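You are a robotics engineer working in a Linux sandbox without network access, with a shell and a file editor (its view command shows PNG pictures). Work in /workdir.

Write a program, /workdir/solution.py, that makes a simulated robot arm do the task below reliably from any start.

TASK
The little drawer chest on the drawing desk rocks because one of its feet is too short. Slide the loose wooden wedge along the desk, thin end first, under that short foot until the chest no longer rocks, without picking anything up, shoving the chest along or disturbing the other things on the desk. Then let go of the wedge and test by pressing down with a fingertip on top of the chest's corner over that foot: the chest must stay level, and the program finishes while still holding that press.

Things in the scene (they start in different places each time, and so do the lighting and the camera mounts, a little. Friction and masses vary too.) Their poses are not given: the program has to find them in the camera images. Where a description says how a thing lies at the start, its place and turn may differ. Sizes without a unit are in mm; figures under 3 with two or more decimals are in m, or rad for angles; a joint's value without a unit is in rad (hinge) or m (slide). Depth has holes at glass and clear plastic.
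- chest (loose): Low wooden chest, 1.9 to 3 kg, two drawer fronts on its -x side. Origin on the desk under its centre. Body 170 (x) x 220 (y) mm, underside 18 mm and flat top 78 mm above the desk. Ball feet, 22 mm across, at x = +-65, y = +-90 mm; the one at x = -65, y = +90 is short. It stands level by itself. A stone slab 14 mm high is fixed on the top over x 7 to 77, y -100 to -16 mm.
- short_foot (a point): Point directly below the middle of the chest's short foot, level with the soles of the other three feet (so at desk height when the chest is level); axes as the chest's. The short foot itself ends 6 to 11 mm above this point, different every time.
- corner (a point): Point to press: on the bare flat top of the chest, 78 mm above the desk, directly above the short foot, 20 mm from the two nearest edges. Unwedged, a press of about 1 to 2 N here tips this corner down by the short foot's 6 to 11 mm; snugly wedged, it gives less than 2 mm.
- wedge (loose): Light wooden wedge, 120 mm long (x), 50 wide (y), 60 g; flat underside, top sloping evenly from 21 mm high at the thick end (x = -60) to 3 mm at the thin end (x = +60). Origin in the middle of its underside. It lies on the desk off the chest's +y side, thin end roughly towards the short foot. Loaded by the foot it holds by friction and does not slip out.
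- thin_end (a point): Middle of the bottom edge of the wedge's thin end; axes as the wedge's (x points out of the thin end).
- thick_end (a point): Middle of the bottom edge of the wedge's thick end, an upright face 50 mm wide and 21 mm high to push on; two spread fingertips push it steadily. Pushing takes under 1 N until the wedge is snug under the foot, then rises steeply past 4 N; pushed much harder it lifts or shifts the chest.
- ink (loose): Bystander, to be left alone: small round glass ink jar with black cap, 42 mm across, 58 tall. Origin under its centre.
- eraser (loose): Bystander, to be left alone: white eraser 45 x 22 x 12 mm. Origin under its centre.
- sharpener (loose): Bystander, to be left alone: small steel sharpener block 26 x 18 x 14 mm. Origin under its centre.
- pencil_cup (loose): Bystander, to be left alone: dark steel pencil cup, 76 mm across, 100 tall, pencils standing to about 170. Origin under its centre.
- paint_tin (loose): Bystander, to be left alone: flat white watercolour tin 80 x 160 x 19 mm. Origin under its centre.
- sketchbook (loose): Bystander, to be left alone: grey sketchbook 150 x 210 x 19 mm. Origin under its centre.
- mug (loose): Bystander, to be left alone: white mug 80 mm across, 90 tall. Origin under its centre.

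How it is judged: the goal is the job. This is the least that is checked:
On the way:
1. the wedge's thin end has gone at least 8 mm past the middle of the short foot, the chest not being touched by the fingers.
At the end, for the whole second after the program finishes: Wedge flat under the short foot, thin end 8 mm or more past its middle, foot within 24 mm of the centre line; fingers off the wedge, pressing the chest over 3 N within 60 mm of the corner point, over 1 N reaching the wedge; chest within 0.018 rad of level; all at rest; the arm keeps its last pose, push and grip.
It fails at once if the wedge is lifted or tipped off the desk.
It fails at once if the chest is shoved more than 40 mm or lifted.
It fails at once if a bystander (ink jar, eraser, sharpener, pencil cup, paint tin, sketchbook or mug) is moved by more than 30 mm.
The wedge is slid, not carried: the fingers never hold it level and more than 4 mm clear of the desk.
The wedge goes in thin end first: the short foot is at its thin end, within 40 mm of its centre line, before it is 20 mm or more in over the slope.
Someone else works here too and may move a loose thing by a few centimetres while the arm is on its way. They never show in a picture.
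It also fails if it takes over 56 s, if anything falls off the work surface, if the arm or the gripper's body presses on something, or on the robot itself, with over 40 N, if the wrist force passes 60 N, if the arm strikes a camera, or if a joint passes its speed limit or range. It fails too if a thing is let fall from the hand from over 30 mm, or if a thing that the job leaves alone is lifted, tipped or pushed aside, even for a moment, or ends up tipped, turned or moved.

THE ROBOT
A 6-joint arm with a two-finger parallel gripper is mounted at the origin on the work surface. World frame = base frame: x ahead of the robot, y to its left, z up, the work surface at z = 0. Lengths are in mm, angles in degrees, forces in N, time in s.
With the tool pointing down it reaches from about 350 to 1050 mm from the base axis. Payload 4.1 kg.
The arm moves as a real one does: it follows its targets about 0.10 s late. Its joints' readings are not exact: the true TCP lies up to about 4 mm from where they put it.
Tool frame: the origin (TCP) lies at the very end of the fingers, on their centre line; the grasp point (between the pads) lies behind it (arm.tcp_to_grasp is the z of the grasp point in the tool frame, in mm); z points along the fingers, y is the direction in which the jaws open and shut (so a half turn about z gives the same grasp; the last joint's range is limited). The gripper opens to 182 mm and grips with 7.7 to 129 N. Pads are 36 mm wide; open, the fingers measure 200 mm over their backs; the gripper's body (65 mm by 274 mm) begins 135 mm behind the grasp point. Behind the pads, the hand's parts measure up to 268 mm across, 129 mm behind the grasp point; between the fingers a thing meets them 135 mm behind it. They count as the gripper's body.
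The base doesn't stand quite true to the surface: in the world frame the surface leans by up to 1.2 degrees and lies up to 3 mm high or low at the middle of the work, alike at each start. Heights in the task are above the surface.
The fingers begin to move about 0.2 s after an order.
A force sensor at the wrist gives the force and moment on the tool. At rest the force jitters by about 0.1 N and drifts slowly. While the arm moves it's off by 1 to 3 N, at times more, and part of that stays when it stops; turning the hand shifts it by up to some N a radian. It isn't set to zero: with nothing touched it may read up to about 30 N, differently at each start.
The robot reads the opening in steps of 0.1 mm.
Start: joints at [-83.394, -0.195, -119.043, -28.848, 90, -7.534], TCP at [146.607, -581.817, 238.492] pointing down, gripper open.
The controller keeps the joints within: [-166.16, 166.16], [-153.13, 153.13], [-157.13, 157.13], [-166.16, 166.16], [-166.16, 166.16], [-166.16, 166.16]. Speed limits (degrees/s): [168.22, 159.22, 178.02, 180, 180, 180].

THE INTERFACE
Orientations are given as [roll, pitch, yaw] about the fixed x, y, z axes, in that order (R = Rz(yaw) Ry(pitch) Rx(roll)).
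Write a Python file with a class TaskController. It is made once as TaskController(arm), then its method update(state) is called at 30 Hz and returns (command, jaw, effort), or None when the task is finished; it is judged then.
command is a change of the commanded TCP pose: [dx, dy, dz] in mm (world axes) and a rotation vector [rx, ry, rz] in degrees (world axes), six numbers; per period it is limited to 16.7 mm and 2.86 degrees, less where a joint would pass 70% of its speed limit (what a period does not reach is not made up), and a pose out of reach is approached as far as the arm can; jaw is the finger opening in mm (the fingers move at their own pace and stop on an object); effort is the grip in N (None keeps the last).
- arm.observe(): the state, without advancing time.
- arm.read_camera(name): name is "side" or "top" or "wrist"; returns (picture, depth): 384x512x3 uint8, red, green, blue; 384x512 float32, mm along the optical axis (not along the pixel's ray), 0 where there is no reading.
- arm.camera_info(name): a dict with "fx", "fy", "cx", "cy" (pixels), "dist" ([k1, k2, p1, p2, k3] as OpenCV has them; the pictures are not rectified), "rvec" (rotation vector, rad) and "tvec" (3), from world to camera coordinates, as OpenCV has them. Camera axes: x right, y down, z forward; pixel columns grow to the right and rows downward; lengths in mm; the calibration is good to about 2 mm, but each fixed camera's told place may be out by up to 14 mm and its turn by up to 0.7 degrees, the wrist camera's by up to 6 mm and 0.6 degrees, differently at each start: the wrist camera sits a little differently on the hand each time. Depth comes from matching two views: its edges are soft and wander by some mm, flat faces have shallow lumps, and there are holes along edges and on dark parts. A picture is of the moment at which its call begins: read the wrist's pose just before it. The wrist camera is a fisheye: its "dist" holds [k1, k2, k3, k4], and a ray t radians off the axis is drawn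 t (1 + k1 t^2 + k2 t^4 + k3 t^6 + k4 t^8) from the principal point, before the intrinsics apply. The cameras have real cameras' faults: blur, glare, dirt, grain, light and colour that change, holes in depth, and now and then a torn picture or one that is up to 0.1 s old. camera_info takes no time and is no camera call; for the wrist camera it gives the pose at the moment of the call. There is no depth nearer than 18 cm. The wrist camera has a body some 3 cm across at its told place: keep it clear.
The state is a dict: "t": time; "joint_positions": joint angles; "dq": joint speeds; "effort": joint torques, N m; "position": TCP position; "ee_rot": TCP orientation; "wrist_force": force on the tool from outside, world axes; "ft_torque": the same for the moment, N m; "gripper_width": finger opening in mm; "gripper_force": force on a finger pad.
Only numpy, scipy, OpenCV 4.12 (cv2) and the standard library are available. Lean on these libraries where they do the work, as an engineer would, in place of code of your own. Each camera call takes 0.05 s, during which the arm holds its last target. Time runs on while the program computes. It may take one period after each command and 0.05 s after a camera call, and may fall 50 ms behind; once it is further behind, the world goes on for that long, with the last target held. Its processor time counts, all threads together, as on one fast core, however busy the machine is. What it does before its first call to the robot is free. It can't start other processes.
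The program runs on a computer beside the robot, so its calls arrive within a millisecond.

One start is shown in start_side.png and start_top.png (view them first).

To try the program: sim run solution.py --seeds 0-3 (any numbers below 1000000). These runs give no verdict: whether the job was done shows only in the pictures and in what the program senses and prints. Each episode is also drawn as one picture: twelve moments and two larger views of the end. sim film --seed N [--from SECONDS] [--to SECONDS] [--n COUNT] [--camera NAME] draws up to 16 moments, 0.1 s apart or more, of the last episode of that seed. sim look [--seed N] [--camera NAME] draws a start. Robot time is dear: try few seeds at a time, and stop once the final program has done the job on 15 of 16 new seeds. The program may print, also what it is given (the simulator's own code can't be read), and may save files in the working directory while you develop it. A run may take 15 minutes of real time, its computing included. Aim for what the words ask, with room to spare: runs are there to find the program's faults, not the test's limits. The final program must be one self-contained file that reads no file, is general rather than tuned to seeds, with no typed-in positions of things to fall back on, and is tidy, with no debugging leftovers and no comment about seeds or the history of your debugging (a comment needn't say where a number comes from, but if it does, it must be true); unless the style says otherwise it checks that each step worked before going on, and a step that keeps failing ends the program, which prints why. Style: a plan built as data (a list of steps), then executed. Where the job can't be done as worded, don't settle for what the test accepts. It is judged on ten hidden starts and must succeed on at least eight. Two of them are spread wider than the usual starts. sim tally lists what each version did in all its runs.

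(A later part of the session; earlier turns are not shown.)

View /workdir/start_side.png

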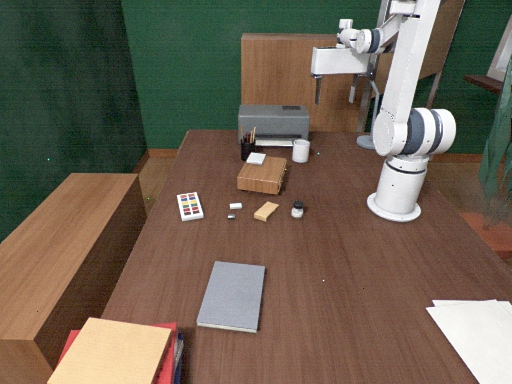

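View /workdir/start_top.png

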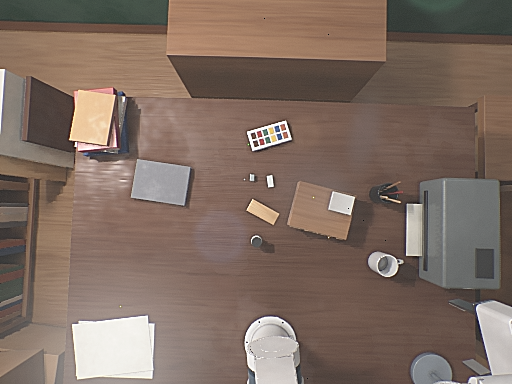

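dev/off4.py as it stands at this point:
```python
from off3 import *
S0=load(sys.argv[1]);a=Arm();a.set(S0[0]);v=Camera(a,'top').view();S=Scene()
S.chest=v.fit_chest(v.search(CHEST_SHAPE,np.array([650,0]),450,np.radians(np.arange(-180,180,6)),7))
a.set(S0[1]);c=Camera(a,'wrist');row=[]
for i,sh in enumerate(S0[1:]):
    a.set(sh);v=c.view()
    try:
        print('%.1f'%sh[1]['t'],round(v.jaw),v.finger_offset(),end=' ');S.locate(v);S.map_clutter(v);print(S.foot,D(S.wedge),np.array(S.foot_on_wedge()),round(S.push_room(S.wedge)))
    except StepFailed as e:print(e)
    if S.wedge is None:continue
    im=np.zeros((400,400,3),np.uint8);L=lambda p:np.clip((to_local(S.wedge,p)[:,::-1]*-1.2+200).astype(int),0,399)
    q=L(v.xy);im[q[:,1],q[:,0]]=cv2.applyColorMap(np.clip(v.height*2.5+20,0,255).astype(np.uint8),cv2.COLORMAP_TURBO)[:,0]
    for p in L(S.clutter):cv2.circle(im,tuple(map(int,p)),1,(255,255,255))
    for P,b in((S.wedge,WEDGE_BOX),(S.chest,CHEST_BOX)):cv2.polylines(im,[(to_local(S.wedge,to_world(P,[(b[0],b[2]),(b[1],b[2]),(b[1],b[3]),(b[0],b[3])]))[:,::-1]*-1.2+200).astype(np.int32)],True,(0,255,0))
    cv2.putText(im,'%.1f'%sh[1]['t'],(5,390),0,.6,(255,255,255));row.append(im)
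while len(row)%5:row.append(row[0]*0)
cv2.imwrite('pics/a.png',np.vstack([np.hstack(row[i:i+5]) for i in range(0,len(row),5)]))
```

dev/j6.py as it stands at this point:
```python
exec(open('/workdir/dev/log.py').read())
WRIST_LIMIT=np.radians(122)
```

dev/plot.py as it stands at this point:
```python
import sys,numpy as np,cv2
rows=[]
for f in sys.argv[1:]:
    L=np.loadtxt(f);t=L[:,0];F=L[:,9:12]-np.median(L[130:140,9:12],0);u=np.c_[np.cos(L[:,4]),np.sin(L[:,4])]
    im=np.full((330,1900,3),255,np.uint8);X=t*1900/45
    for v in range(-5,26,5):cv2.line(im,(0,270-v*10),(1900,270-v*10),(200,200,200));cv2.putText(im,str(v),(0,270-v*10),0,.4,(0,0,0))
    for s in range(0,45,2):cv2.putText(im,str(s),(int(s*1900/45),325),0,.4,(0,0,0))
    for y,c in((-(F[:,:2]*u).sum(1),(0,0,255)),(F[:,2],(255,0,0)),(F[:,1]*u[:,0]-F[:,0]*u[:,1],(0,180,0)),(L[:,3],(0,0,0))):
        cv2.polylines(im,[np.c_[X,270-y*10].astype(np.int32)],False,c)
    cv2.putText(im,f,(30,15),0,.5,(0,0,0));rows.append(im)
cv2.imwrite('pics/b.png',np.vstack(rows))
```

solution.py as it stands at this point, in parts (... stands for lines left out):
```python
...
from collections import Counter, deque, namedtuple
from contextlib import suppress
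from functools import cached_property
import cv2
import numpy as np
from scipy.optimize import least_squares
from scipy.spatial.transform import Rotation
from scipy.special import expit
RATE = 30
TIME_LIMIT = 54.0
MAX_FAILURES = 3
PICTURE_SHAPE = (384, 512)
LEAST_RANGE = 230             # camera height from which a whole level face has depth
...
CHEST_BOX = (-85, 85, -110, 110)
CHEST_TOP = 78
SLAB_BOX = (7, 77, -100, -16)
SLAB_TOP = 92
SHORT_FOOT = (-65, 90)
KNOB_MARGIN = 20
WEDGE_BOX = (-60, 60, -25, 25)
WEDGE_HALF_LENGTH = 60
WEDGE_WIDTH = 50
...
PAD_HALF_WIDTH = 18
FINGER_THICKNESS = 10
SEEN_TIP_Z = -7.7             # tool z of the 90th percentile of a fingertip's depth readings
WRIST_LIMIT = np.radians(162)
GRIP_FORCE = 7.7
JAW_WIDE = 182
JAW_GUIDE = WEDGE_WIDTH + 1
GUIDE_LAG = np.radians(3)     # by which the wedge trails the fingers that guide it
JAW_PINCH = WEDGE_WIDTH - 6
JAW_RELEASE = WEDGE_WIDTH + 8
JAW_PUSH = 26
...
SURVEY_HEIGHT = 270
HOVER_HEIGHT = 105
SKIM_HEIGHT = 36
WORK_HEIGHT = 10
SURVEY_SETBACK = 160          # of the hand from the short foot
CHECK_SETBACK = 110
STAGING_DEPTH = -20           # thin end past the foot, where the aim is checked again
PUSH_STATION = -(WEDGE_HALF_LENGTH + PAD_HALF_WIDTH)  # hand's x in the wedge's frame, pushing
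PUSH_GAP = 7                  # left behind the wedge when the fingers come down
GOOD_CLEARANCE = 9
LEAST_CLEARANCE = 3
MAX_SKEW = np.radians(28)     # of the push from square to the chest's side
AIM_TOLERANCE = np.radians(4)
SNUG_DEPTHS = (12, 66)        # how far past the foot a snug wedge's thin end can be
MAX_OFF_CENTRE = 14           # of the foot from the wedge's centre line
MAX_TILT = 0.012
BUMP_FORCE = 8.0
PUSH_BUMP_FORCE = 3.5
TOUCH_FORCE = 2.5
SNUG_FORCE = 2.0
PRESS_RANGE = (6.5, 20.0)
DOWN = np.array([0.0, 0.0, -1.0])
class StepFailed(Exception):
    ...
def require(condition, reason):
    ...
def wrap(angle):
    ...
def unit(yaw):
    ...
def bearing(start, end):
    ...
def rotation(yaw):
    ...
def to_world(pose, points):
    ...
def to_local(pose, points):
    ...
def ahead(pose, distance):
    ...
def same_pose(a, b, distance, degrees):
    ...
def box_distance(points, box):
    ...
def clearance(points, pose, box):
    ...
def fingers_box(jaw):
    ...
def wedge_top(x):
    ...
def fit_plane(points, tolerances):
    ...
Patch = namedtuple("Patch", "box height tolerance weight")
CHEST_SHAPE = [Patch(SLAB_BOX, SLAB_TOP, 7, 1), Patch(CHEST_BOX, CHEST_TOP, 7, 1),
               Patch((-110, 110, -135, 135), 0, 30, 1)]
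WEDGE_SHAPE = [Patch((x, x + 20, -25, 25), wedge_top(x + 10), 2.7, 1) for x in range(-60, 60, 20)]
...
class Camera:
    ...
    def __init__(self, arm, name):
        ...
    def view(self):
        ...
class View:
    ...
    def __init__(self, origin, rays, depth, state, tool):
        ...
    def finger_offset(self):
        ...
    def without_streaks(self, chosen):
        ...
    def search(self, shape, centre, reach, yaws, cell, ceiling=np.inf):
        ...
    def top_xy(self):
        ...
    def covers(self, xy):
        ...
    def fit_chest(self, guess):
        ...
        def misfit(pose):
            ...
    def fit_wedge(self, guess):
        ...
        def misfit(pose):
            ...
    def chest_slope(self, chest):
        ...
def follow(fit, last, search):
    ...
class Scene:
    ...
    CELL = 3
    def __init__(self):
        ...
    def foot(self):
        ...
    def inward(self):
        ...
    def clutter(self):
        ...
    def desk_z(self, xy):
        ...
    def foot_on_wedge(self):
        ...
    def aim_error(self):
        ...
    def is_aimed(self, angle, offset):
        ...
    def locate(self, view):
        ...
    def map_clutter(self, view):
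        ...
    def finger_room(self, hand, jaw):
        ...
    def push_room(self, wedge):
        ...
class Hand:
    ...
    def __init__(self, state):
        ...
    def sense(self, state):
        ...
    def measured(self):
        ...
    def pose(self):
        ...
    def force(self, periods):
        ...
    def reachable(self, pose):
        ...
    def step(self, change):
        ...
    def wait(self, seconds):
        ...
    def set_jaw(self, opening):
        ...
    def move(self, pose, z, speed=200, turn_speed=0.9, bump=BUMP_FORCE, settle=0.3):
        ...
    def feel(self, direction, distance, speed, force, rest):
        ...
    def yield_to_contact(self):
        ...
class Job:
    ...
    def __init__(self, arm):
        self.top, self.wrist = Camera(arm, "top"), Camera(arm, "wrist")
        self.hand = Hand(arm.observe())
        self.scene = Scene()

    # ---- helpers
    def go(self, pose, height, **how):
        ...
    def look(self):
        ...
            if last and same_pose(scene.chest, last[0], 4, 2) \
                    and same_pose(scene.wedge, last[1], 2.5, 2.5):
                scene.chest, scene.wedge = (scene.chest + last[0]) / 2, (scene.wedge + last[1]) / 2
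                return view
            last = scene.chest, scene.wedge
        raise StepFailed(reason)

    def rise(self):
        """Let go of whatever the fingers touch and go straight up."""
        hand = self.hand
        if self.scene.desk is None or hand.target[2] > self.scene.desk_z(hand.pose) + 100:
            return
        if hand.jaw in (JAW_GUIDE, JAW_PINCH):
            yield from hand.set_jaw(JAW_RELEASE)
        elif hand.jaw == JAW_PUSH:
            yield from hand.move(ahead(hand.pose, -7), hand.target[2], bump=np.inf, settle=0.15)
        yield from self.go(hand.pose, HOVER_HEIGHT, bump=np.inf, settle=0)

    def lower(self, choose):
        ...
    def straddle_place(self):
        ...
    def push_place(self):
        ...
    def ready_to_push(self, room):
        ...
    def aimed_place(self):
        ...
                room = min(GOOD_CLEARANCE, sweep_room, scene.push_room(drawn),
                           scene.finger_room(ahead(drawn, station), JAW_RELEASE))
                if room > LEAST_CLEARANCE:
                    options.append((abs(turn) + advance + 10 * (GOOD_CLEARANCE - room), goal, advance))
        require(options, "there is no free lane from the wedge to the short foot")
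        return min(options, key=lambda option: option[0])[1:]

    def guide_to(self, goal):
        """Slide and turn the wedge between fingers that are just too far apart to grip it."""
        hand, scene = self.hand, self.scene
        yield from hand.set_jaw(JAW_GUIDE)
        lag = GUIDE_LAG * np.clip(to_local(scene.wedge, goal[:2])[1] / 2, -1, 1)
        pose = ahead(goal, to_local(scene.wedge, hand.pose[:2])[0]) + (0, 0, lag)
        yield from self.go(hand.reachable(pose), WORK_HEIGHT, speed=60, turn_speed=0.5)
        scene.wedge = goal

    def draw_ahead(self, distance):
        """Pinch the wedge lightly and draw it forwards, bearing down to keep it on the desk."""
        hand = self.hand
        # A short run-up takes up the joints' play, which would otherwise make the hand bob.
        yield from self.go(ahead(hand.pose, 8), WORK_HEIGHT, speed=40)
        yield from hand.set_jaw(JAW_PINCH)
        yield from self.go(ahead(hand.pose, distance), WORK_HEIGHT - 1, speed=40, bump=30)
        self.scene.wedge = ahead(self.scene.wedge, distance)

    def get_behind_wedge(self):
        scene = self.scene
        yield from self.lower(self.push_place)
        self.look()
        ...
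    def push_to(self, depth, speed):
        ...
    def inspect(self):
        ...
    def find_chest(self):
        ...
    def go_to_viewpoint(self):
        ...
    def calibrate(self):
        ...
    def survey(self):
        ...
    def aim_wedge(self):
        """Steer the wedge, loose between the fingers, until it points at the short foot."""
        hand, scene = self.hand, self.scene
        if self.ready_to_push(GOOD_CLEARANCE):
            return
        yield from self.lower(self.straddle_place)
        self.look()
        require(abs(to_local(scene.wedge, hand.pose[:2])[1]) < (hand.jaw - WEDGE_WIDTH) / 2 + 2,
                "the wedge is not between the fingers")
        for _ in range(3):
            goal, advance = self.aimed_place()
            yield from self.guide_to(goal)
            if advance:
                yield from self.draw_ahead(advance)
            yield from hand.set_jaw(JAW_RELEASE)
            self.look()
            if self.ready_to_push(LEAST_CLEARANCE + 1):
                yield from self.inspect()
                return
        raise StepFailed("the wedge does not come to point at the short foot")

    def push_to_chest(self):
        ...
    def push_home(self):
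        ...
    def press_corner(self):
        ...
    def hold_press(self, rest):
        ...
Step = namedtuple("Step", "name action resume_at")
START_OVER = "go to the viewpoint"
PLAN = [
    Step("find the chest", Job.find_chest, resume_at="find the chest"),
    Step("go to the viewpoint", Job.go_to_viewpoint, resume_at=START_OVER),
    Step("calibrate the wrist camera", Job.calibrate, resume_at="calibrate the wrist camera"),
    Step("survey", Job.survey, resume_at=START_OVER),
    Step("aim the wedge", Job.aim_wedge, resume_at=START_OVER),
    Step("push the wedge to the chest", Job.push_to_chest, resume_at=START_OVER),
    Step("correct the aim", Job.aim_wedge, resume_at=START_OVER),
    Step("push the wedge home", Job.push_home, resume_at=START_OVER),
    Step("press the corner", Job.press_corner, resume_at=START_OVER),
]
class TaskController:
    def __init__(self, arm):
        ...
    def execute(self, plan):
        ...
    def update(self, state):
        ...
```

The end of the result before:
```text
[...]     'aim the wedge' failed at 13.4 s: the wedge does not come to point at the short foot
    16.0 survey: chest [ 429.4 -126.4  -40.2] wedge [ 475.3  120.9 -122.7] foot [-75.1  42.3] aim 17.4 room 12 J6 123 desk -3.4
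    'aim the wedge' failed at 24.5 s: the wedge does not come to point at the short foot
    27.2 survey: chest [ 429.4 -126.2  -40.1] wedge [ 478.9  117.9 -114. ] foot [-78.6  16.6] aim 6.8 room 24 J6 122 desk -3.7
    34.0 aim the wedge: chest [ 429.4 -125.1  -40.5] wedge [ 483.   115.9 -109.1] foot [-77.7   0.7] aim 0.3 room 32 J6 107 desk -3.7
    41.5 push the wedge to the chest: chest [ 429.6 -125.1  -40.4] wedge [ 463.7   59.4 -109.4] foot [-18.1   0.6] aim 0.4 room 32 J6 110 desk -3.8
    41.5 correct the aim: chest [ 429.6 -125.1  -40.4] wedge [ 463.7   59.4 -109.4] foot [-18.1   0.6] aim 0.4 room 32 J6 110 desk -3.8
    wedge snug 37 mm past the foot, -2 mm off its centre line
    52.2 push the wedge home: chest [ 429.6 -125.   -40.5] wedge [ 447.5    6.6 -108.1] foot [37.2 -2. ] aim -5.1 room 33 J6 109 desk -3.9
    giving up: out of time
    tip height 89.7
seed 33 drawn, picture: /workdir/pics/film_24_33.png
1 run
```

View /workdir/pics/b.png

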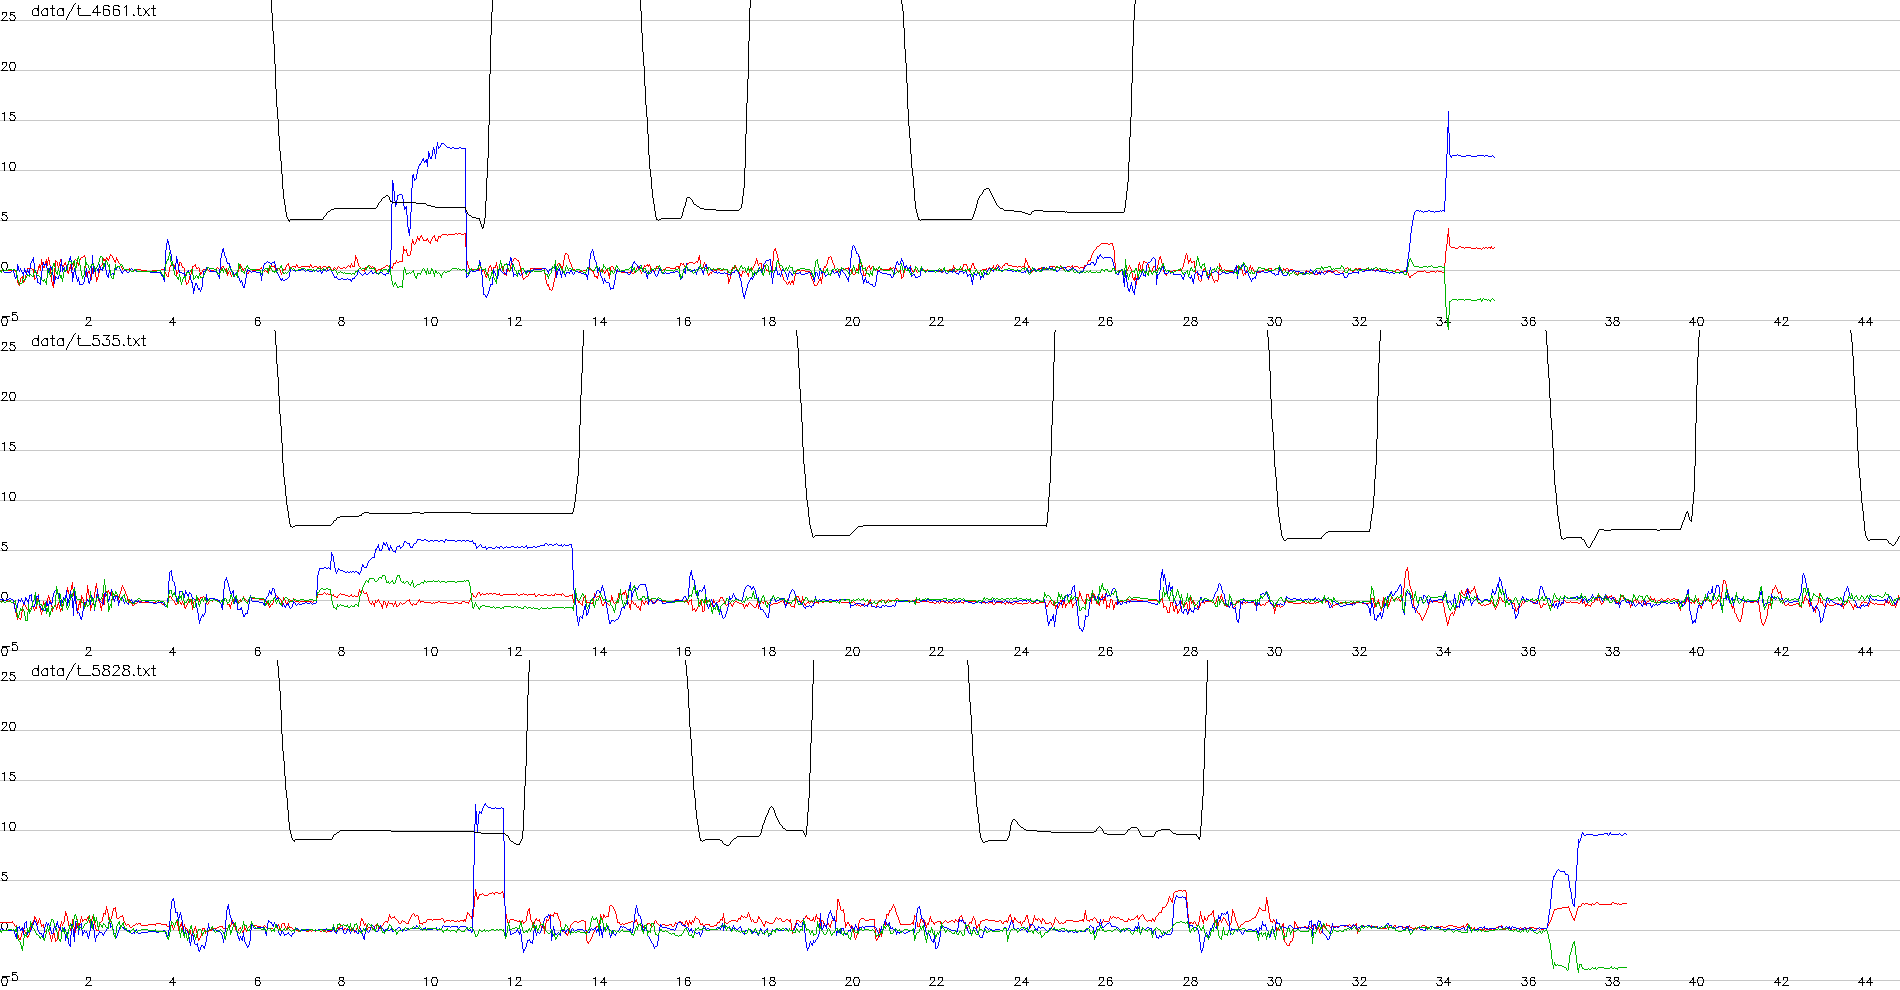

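```bash
cd /workdir; awk '$1>6.6&&$1<13.8&&NR%5==0' data/t_535.txt; python3 dev/off4.py data/p_535.pkl | sed -n 6,36p; sim film --seed 33 --from 6.8 --to 13.4 --n 12 --camera wrist
```

```text
6.625 547.343 115.163 19.167 -2.063 547.081 115.076 11.702 -2.063 0.484 0.742 8.020 75.933 0.000
6.792 546.306 115.092 9.755 -2.063 547.081 115.076 7.639 -2.063 0.727 -0.038 7.880 75.933 0.000
6.958 546.434 115.105 7.389 -2.063 547.081 115.076 7.639 -2.063 0.806 0.559 8.142 75.933 0.000
7.125 546.518 115.107 7.447 -2.063 547.081 115.076 7.639 -2.063 0.617 0.339 7.908 75.933 0.000
7.392 546.515 115.109 7.446 -2.062 547.081 115.076 7.639 -2.063 0.592 0.296 7.901 75.933 0.000
7.558 546.577 115.116 7.493 -2.062 547.081 115.076 7.639 -2.063 1.680 0.564 11.463 63.063 7.145
7.725 546.584 115.117 7.499 -2.062 547.081 115.076 7.639 -2.063 1.930 0.436 11.481 63.063 7.139
7.892 546.703 115.147 7.753 -2.062 547.081 115.076 7.639 -2.063 0.292 1.294 12.606 62.777 6.723
8.058 547.023 115.168 8.341 -2.062 547.081 115.076 7.639 -2.063 0.612 1.242 11.269 62.062 6.074
8.225 547.047 115.168 8.389 -2.062 547.081 115.076 7.639 -2.063 0.352 1.125 11.131 61.919 5.992
8.392 547.046 115.170 8.389 -2.062 546.795 115.236 7.639 -2.062 0.281 1.163 11.121 61.919 5.992
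8.558 546.883 115.142 8.492 -2.062 543.835 116.895 7.638 -2.056 1.648 0.745 11.359 61.633 6.073
8.725 543.643 114.916 8.711 -2.057 538.292 119.999 7.635 -2.044 2.265 -0.192 12.200 61.204 6.349
8.892 537.395 118.021 8.655 -2.045 530.950 124.112 7.631 -2.028 2.319 -0.410 13.353 61.204 6.837
9.058 529.451 123.463 8.661 -2.026 522.591 128.794 7.627 -2.010 2.537 -1.355 13.505 61.204 6.943
9.225 520.961 128.345 8.678 -2.007 513.996 133.608 7.623 -1.991 2.024 -0.510 13.290 61.204 6.980
9.392 512.429 133.149 8.688 -1.989 505.950 138.115 7.619 -1.974 2.411 -0.981 13.436 61.204 7.040
9.558 504.624 137.554 8.695 -1.972 499.233 141.877 7.616 -1.960 2.273 -0.536 13.728 61.204 7.104
9.725 498.322 141.116 8.700 -1.959 494.630 144.455 7.614 -1.950 1.908 -0.436 13.529 61.204 7.168
9.892 494.310 143.394 8.702 -1.950 492.921 145.412 7.613 -1.946 2.036 -0.340 14.416 61.204 7.228
10.058 493.211 144.040 8.703 -1.948 492.921 145.412 7.613 -1.946 2.416 -0.479 14.329 61.204 7.235
10.225 493.212 144.041 8.705 -1.947 492.921 145.412 7.613 -1.946 2.236 -0.483 14.273 61.204 7.232
10.392 493.214 144.038 8.704 -1.947 492.921 145.412 7.613 -1.946 2.475 -0.349 14.164 61.204 7.231
10.558 493.213 144.039 8.704 -1.947 492.921 145.412 7.613 -1.946 2.219 -0.442 14.375 61.204 7.234
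10.825 493.213 144.039 8.705 -1.947 492.921 145.412 7.613 -1.946 2.254 -0.446 14.229 61.204 7.230
10.992 493.216 144.040 8.706 -1.947 492.921 145.412 7.613 -1.946 2.426 -0.349 14.296 61.204 7.232
11.158 493.185 144.073 8.690 -1.944 493.376 145.002 7.613 -1.906 1.153 0.630 14.176 61.204 7.404
11.325 493.165 144.094 8.679 -1.885 494.013 144.429 7.613 -1.849 0.174 1.454 13.723 61.204 7.269
11.492 493.164 144.094 8.679 -1.851 494.013 144.429 7.613 -1.849 0.172 1.234 13.701 61.204 7.231
11.658 493.165 144.094 8.680 -1.849 494.013 144.429 7.613 -1.849 0.156 1.252 13.481 61.204 7.251
11.825 493.161 144.092 8.678 -1.849 494.013 144.429 7.613 -1.849 0.082 1.337 13.500 61.204 7.252
11.992 493.166 144.092 8.680 -1.849 494.013 144.429 7.613 -1.849 0.179 1.199 13.654 61.204 7.252
12.258 493.164 144.092 8.680 -1.849 494.013 144.429 7.613 -1.849 0.170 1.149 13.637 61.204 7.252
12.425 493.162 144.093 8.677 -1.849 494.013 144.429 7.613 -1.849 0.153 1.195 13.616 61.204 7.253
12.592 493.162 144.095 8.678 -1.849 493.653 144.692 7.613 -1.847 0.024 1.242 13.613 61.204 7.253
12.758 493.161 144.093 8.677 -1.846 493.420 144.862 7.613 -1.845 -0.056 1.235 13.711 61.204 7.227
12.925 493.165 144.094 8.680 -1.846 493.420 144.862 7.613 -1.845 -0.002 1.294 13.932 61.204 7.244
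13.092 493.160 144.094 8.676 -1.846 493.420 144.862 7.613 -1.845 0.064 1.142 13.814 61.204 7.246
13.258 493.162 144.094 8.677 -1.846 493.420 144.862 7.613 -1.845 0.058 1.190 13.823 61.204 7.245
13.525 493.162 144.094 8.679 -1.846 493.420 144.862 9.825 -1.845 0.050 1.124 13.835 61.204 7.245
13.692 492.219 143.939 12.818 -1.846 493.420 144.862 30.346 -1.845 0.580 0.290 5.764 58.344 0.043
3.7 182 [ 5.35  0.39 -1.45] [435.64 -20.24] [ 522.7    91.75 -138.7 ] [-79.33  26.65] 50
3.8 182 [ 5.1   0.52 -3.16] [435.19 -20.31] [ 522.77   91.5  -139.23] [-79.35  27.45] 51
5.1 76 [ 5.93  0.63 -1.25] [436.44 -18.35] [ 523.05   92.23 -138.95] [-77.94  26.49] 50
5.1 76 [5.87 0.4  0.01] [437.11 -18.59] [ 523.22   92.1  -138.17] [-77.99  25.03] 49
6.1 76 [ 5.85  0.66 -0.04] [437.11 -18.59] [ 522.81   92.73 -138.83] [-77.8   27.35] 47
6.1 76 [ 5.86  0.7  -2.11] [437.11 -18.59] [ 522.95   92.85 -138.47] [-78.15  26.5 ] 49
7.1 76 [5.92 0.75 5.4 ] [437.11 -18.59] [ 522.69   92.74 -138.68] [-77.79  27.08] 49
7.2 76 [5.64 0.72 5.93] [437.11 -18.59] [ 522.74   92.56 -138.53] [-77.77  26.56] 49
10.6 61 [5.52 0.6  5.45] [437.11 -18.59] [ 470.76  116.89 -131.7 ] [-63.56  64.97] 4
10.6 61 [5.62 0.83 2.24] [437.11 -18.59] [ 470.91  117.   -131.61] [-63.83  64.75] 4
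12.0 61 [5.66 0.51 3.36] [437.11 -18.59] [ 473.34  115.14 -125.9 ] [-69.58  49.04] 9
12.1 61 [5.53 0.8  3.15] [437.11 -18.59] [ 473.48  115.17 -126.17] [-69.46  49.56] 10
13.4 61 [5.55 0.59 2.22] [437.11 -18.59] [ 474.07  114.96 -125.97] [-69.81  48.51] 10
13.4 61 [5.54 0.65 4.04] [437.11 -18.59] [ 473.52  115.02 -125.95] [-69.55  48.93] 10
15.7 182 [ 5.17  0.61 -1.92] [435.16 -19.83] [ 471.85  115.5  -122.36] [-73.96  41.42] 13
15.7 182 [ 5.47  0.49 -1.98] [435.36 -19.64] [ 471.83  115.46 -122.89] [-73.26  42.71] 15
15.8 182 [ 5.31  0.28 -1.62] [434.53 -20.06] [ 471.82  115.88 -122.53] [-74.67  41.64] 13
15.8 182 [ 5.28  0.33 -2.42] [434.69 -20.11] [ 472.21  116.12 -123.09] [-74.63  42.91] 13
15.9 182 [ 5.29  0.37 -1.99] [434.5  -20.21] [ 471.83  115.42 -123.33] [-73.84  43.32] 13
16.0 182 [ 5.21  0.41 -1.24] [434.21 -20.36] [ 472.4   116.38 -122.98] [-75.5   42.39] 13
16.1 182 [ 5.74  0.34 -1.34] [435.18 -20.11] [ 472.26  116.42 -122.84] [-74.83  42.86] 13
17.4 76 [ 5.96  0.56 -0.53] [435.18 -20.11] [ 472.58  116.23 -122.51] [-75.08  41.72] 14
17.5 76 [ 5.82  0.23 -1.28] [435.18 -20.11] [ 472.62  116.72 -122.47] [-75.55  41.85] 13
18.4 76 [ 5.73  0.8  -1.08] [435.18 -20.11] [ 472.45  116.71 -122.12] [-75.7   41.15] 11
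18.5 76 [ 5.97  0.69 -1.1 ] [435.18 -20.11] [ 472.4   116.69 -121.92] [-75.81  40.72] 13
19.5 76 [ 5.87  0.61 15.53] [435.18 -20.11] [ 472.65  116.61 -122.82] [-75.21  42.59] 12
19.5 76 [ 5.87  0.94 15.46] [435.18 -20.11] [ 472.76  116.65 -122.86] [-75.28  42.62] 13
21.3 58 [5.68 0.81 3.28] [435.18 -20.11] [ 478.15  114.04 -115.53] [-79.58  19.04] 21
21.4 58 [5.5  0.57 4.84] [435.18 -20.11] [ 478.05  114.   -114.99] [-79.67  17.79] 21
22.9 58 [5.56 0.63 2.18] [435.18 -20.11] [ 478.14  113.68 -114.91] [-79.45  17.36] 23
23.0 58 [5.76 0.71 6.8 ] [435.18 -20.11] [ 478.49  113.82 -115.35] [-79.59  18.17] 23
picture: /workdir/pics/part_0_33.png
```

View /workdir/pics/part_0_33.png

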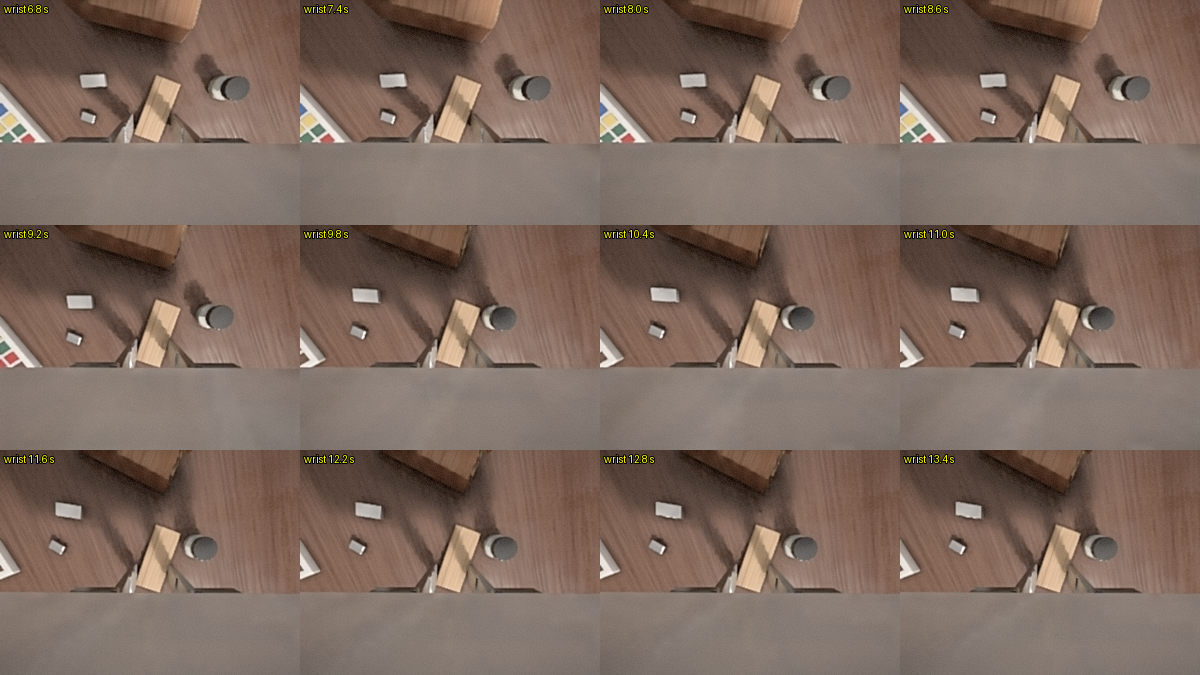

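```bash
cd /workdir; python3 - <<'E'
s=open('solution.py').read()
def R(a,b):
    global s
    assert s.count(a)==1,a
    s=s.replace(a,b)
i=s.index('    def guide_to');j=s.index('    def draw_ahead')
s=s[:i]+'''    def guide_to(self, goal):
        """Slide and turn the wedge between fingers that are just too far apart to grip it."""
        hand, scene = self.hand, self.scene
        station = to_local(scene.wedge, hand.pose[:2])[0]
        square = hand.reachable(ahead(scene.wedge, station))
        if not same_pose(square, hand.pose, 3, 1.5):
            yield from self.go(square, WORK_HEIGHT, speed=40, turn_speed=0.5, settle=0.1)
        # The pads are too grippy to straighten a skewed wedge, so the gap allows for the skew.
        skew = wrap(square[2] - scene.wedge[2])
        self.guiding = True
        yield from hand.set_jaw(JAW_GUIDE / np.cos(skew) + 2 * PAD_HALF_WIDTH * np.tan(abs(skew)))
        lag = GUIDE_LAG * np.clip(to_local(scene.wedge, goal[:2])[1] / 2, -1, 1)
        pose = hand.reachable(ahead(goal, station) + (0, 0, skew + lag))
        yield from self.go(pose, WORK_HEIGHT, speed=60, turn_speed=0.5)
        scene.wedge = goal

'''+s[j:]
R('''    def rise(self):
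        """Let go of whatever the fingers touch and go straight up."""''','''    def let_go(self):
        if self.guiding:
            self.guiding = False
            yield from self.hand.set_jaw(self.hand.state["gripper_width"] + JAW_RELEASE - JAW_GUIDE)

    def rise(self):
        """Come away from whatever the fingers touch and go straight up."""''')
R('''        if hand.jaw in (JAW_GUIDE, JAW_PINCH):
            yield from hand.set_jaw(JAW_RELEASE)
        elif hand.jaw == JAW_PUSH:''','''        yield from self.let_go()
        if hand.jaw == JAW_PUSH:''')
R("            yield from hand.set_jaw(JAW_RELEASE)\n","            yield from self.let_go()\n")
R("        self.scene = Scene()\n","        self.scene = Scene()\n        self.guiding = False      # whether the fingers are close about the wedge's sides\n")
open('solution.py','w').write(s)
E
sed -i 's/122/128/' dev/j6.py; rm data/p_* data/t_*; (sim run dev/j6.py --seeds 33; sim run dev/log.py --seeds 100-103) | grep -v -e viewpoint: -e 'camera: '; python3 dev/plot.py data/t_*
```

View /workdir/pics/b.png

```text
seed 33: ran (40.79 s, 0.06 s of it while the program computed)
  peaks (forces smoothed over 0.04 s; joint_speed as a share of its limit): {'wrist_N': 9.18, 'joint_speed': 0.49}
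  printed:
    id 535
    0.1 find the chest: chest [ 429.1 -123.5  -41.3]
    3.7 survey: chest [ 429.6 -126.9  -40.2] wedge [ 525.7   96.1 -138.9] foot [-79.9  27. ] aim 10.9 room 51 J6 127 desk -2.4
    13.6 aim the wedge: chest [ 429.5 -125.2  -40.3] wedge [ 496.5  103.8 -119.3] foot [-71.7   6.9] aim 3.0 room 43 J6 119 desk -2.4
    20.9 push the wedge to the chest: chest [ 429.3 -125.2  -40.3] wedge [ 476.4   53.1 -117.4] foot [-17.7  -3. ] aim -2.2 room 50 J6 117 desk -2.5
    20.9 correct the aim: chest [ 429.3 -125.2  -40.3] wedge [ 476.4   53.1 -117.4] foot [-17.7  -3. ] aim -2.2 room 50 J6 117 desk -2.5
    wedge snug 37 mm past the foot, 2 mm off its centre line
    31.6 push the wedge home: chest [ 429.4 -125.1  -40.3] wedge [ 447.8    6.5 -119.7] foot [37.1  1.9] aim 4.8 room 48 J6 119 desk -2.5
    pressing the corner with 8.2 N; the chest tilts by 0.0003 rad
    39.5 press the corner: chest [ 429.4 -125.1  -40.3] wedge [ 447.8    6.5 -119.7] foot [37.1  1.9] aim 4.8 room 48 J6 118 desk -3.9
    done
    tip height 77.2
seed 33 drawn, picture: /workdir/pics/film_25_33.png
1 run
seed 100: ran (40.73 s, 0.16 s of it while the program computed)
  peaks (forces smoothed over 0.04 s; joint_speed as a share of its limit): {'wrist_N': 8.8, 'joint_speed': 0.46}
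  printed:
    id 9452
    0.1 find the chest: chest [510.2  -8.4 -13. ]
    4.1 survey: chest [514.2  12.7 -11.3] wedge [502.1 252.5 -95.7] foot [-81.5 -20.1] aim -8.1 room 31 J6 121 desk -0.6
    11.1 aim the wedge: chest [514.4  12.4 -11.3] wedge [ 496.8  252.  -105. ] foot [-81.2   8.3] aim 3.3 room 33 J6 121 desk -0.6
    18.6 push the wedge to the chest: chest [514.5  12.2 -11.4] wedge [ 487.7  189.4 -102.7] foot [-18.5  -2.1] aim -1.5 room 77 J6 118 desk -0.8
    18.6 correct the aim: chest [514.5  12.2 -11.4] wedge [ 487.7  189.4 -102.7] foot [-18.5  -2.1] aim -1.5 room 77 J6 118 desk -0.8
    wedge snug 50 mm past the foot, 3 mm off its centre line
    31.3 push the wedge home: chest [514.4  12.5 -11.3] wedge [ 468.2  123.8 -105.3] foot [50.1  2.9] aim 16.4 room 76 J6 120 desk -1.1
    pressing the corner with 7.5 N; the chest tilts by 0.0012 rad
    39.4 press the corner: chest [514.4  12.5 -11.3] wedge [ 468.2  123.8 -105.3] foot [50.1  2.9] aim 16.4 room 76 J6 105 desk -2.4
    done
    tip height 77.0
seed 101: ran (36.4 s, 0.13 s of it while the program computed)
  peaks (forces smoothed over 0.04 s; joint_speed as a share of its limit): {'wrist_N': 9.47, 'joint_speed': 0.41}
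  printed:
    id 8413
    0.1 find the chest: chest [ 568.8 -219.8  -15.4]
    3.6 survey: chest [ 570.4 -217.2  -13.6] wedge [585.1  23.6 -90.8] foot [-78.9 -54.6] aim -21.5 room 45 J6 101 desk -5.4
    11.2 aim the wedge: chest [ 569.9 -217.1  -13.8] wedge [ 570.8   21.7 -108.9] foot [-82.3   3.8] aim 1.5 room 64 J6 101 desk -5.4
    18.7 push the wedge to the chest: chest [ 569.8 -217.2  -14. ] wedge [ 552.3  -39.9 -108.3] foot [-18.    0.7] aim 0.5 room 67 J6 99 desk -5.9
    18.7 correct the aim: chest [ 569.8 -217.2  -14. ] wedge [ 552.3  -39.9 -108.3] foot [-18.    0.7] aim 0.5 room 67 J6 99 desk -5.9
    wedge snug 25 mm past the foot, -1 mm off its centre line
    28.2 push the wedge home: chest [ 570.2 -217.   -13.8] wedge [ 540.   -81.4 -107.2] foot [25.3 -1.3] aim -2.2 room 72 J6 99 desk -6.3
    pressing the corner with 7.2 N; the chest tilts by 0.0011 rad
    35.1 press the corner: chest [ 570.2 -217.   -13.8] wedge [ 540.   -81.4 -107.2] foot [25.3 -1.3] aim -2.2 room 72 J6 83 desk -6.3
    done
    tip height 79.2
seed 102: ran (37.96 s, 0.19 s of it while the program computed)
  peaks (forces smoothed over 0.04 s; joint_speed as a share of its limit): {'wrist_N': 8.04, 'joint_speed': 0.51}
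  printed:
    id 8103
    0.1 find the chest: chest [ 441.6 -174.7  -46.5]
    3.7 survey: chest [ 427.6 -182.8  -43.8] wedge [ 542.8   35.5 -120. ] foot [-83.7 -32.4] aim -12.7 room 78 J6 133 desk -5.6
    10.9 aim the wedge: chest [ 428.2 -182.2  -43.8] wedge [ 535.6   38.2 -132.9] foot [-83.5   7.8] aim 3.1 room 65 J6 126 desk -5.6
    18.5 push the wedge to the chest: chest [ 428.4 -182.1  -43.7] wedge [ 496.1  -14.9 -131.3] foot [-17.7  -1.8] aim -1.3 room 73 J6 123 desk -5.9
    18.5 correct the aim: chest [ 428.4 -182.1  -43.7] wedge [ 496.1  -14.9 -131.3] foot [-17.7  -1.8] aim -1.3 room 73 J6 123 desk -5.9
    wedge snug 40 mm past the foot, 2 mm off its centre line
    29.7 push the wedge home: chest [ 428.3 -182.1  -43.9] wedge [ 456.1  -55.9 -132.8] foot [39.8  2. ] aim 5.5 room 70 J6 125 desk -6.1
    pressing the corner with 7.3 N; the chest tilts by 0.0007 rad
    36.7 press the corner: chest [ 428.3 -182.1  -43.9] wedge [ 456.1  -55.9 -132.8] foot [39.8  2. ] aim 5.5 room 70 J6 114 desk -5.9
    done
    tip height 78.9
seed 103: ran (31.94 s, 0.17 s of it while the program computed)
  peaks (forces smoothed over 0.04 s; joint_speed as a share of its limit): {'wrist_N': 8.96, 'joint_speed': 0.43}
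  printed:
    id 1909
    0.1 find the chest: chest [562.2   3.6   5.4]
    4.1 survey: chest [557.  -15.8   5.9] wedge [451.2 187.2 -77.8] foot [-64.3   5.6] aim 2.6 room 53 J6 104 desk -3.0
    4.1 aim the wedge: chest [557.  -15.8   5.9] wedge [451.2 187.2 -77.8] foot [-64.3   5.6] aim 2.6 room 53 J6 104 desk -3.0
    11.4 push the wedge to the chest: chest [557.5 -15.9   6.2] wedge [465.3 143.2 -75.6] foot [-18.7  -1.8] aim -1.3 room 57 J6 87 desk -3.4
    11.4 correct the aim: chest [557.5 -15.9   6.2] wedge [465.3 143.2 -75.6] foot [-18.7  -1.8] aim -1.3 room 57 J6 87 desk -3.4
    wedge snug 46 mm past the foot, -1 mm off its centre line
    23.4 push the wedge home: chest [557.5 -15.8   6.1] wedge [480.8  80.8 -75.7] foot [45.8 -1. ] aim -4.2 room 55 J6 88 desk -3.9
    pressing the corner with 7.9 N; the chest tilts by 0.0004 rad
    30.6 press the corner: chest [557.5 -15.8   6.1] wedge [480.8  80.8 -75.7] foot [45.8 -1. ] aim -4.2 room 55 J6 82 desk -4.0
    done
    tip height 78.3
seed 100 drawn, picture: /workdir/pics/film_29_100.png
seed 101 drawn, picture: /workdir/pics/film_29_101.png
seed 102 drawn, picture: /workdir/pics/film_29_102.png
seed 103 drawn, picture: /workdir/pics/film_29_103.png
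4 run
```

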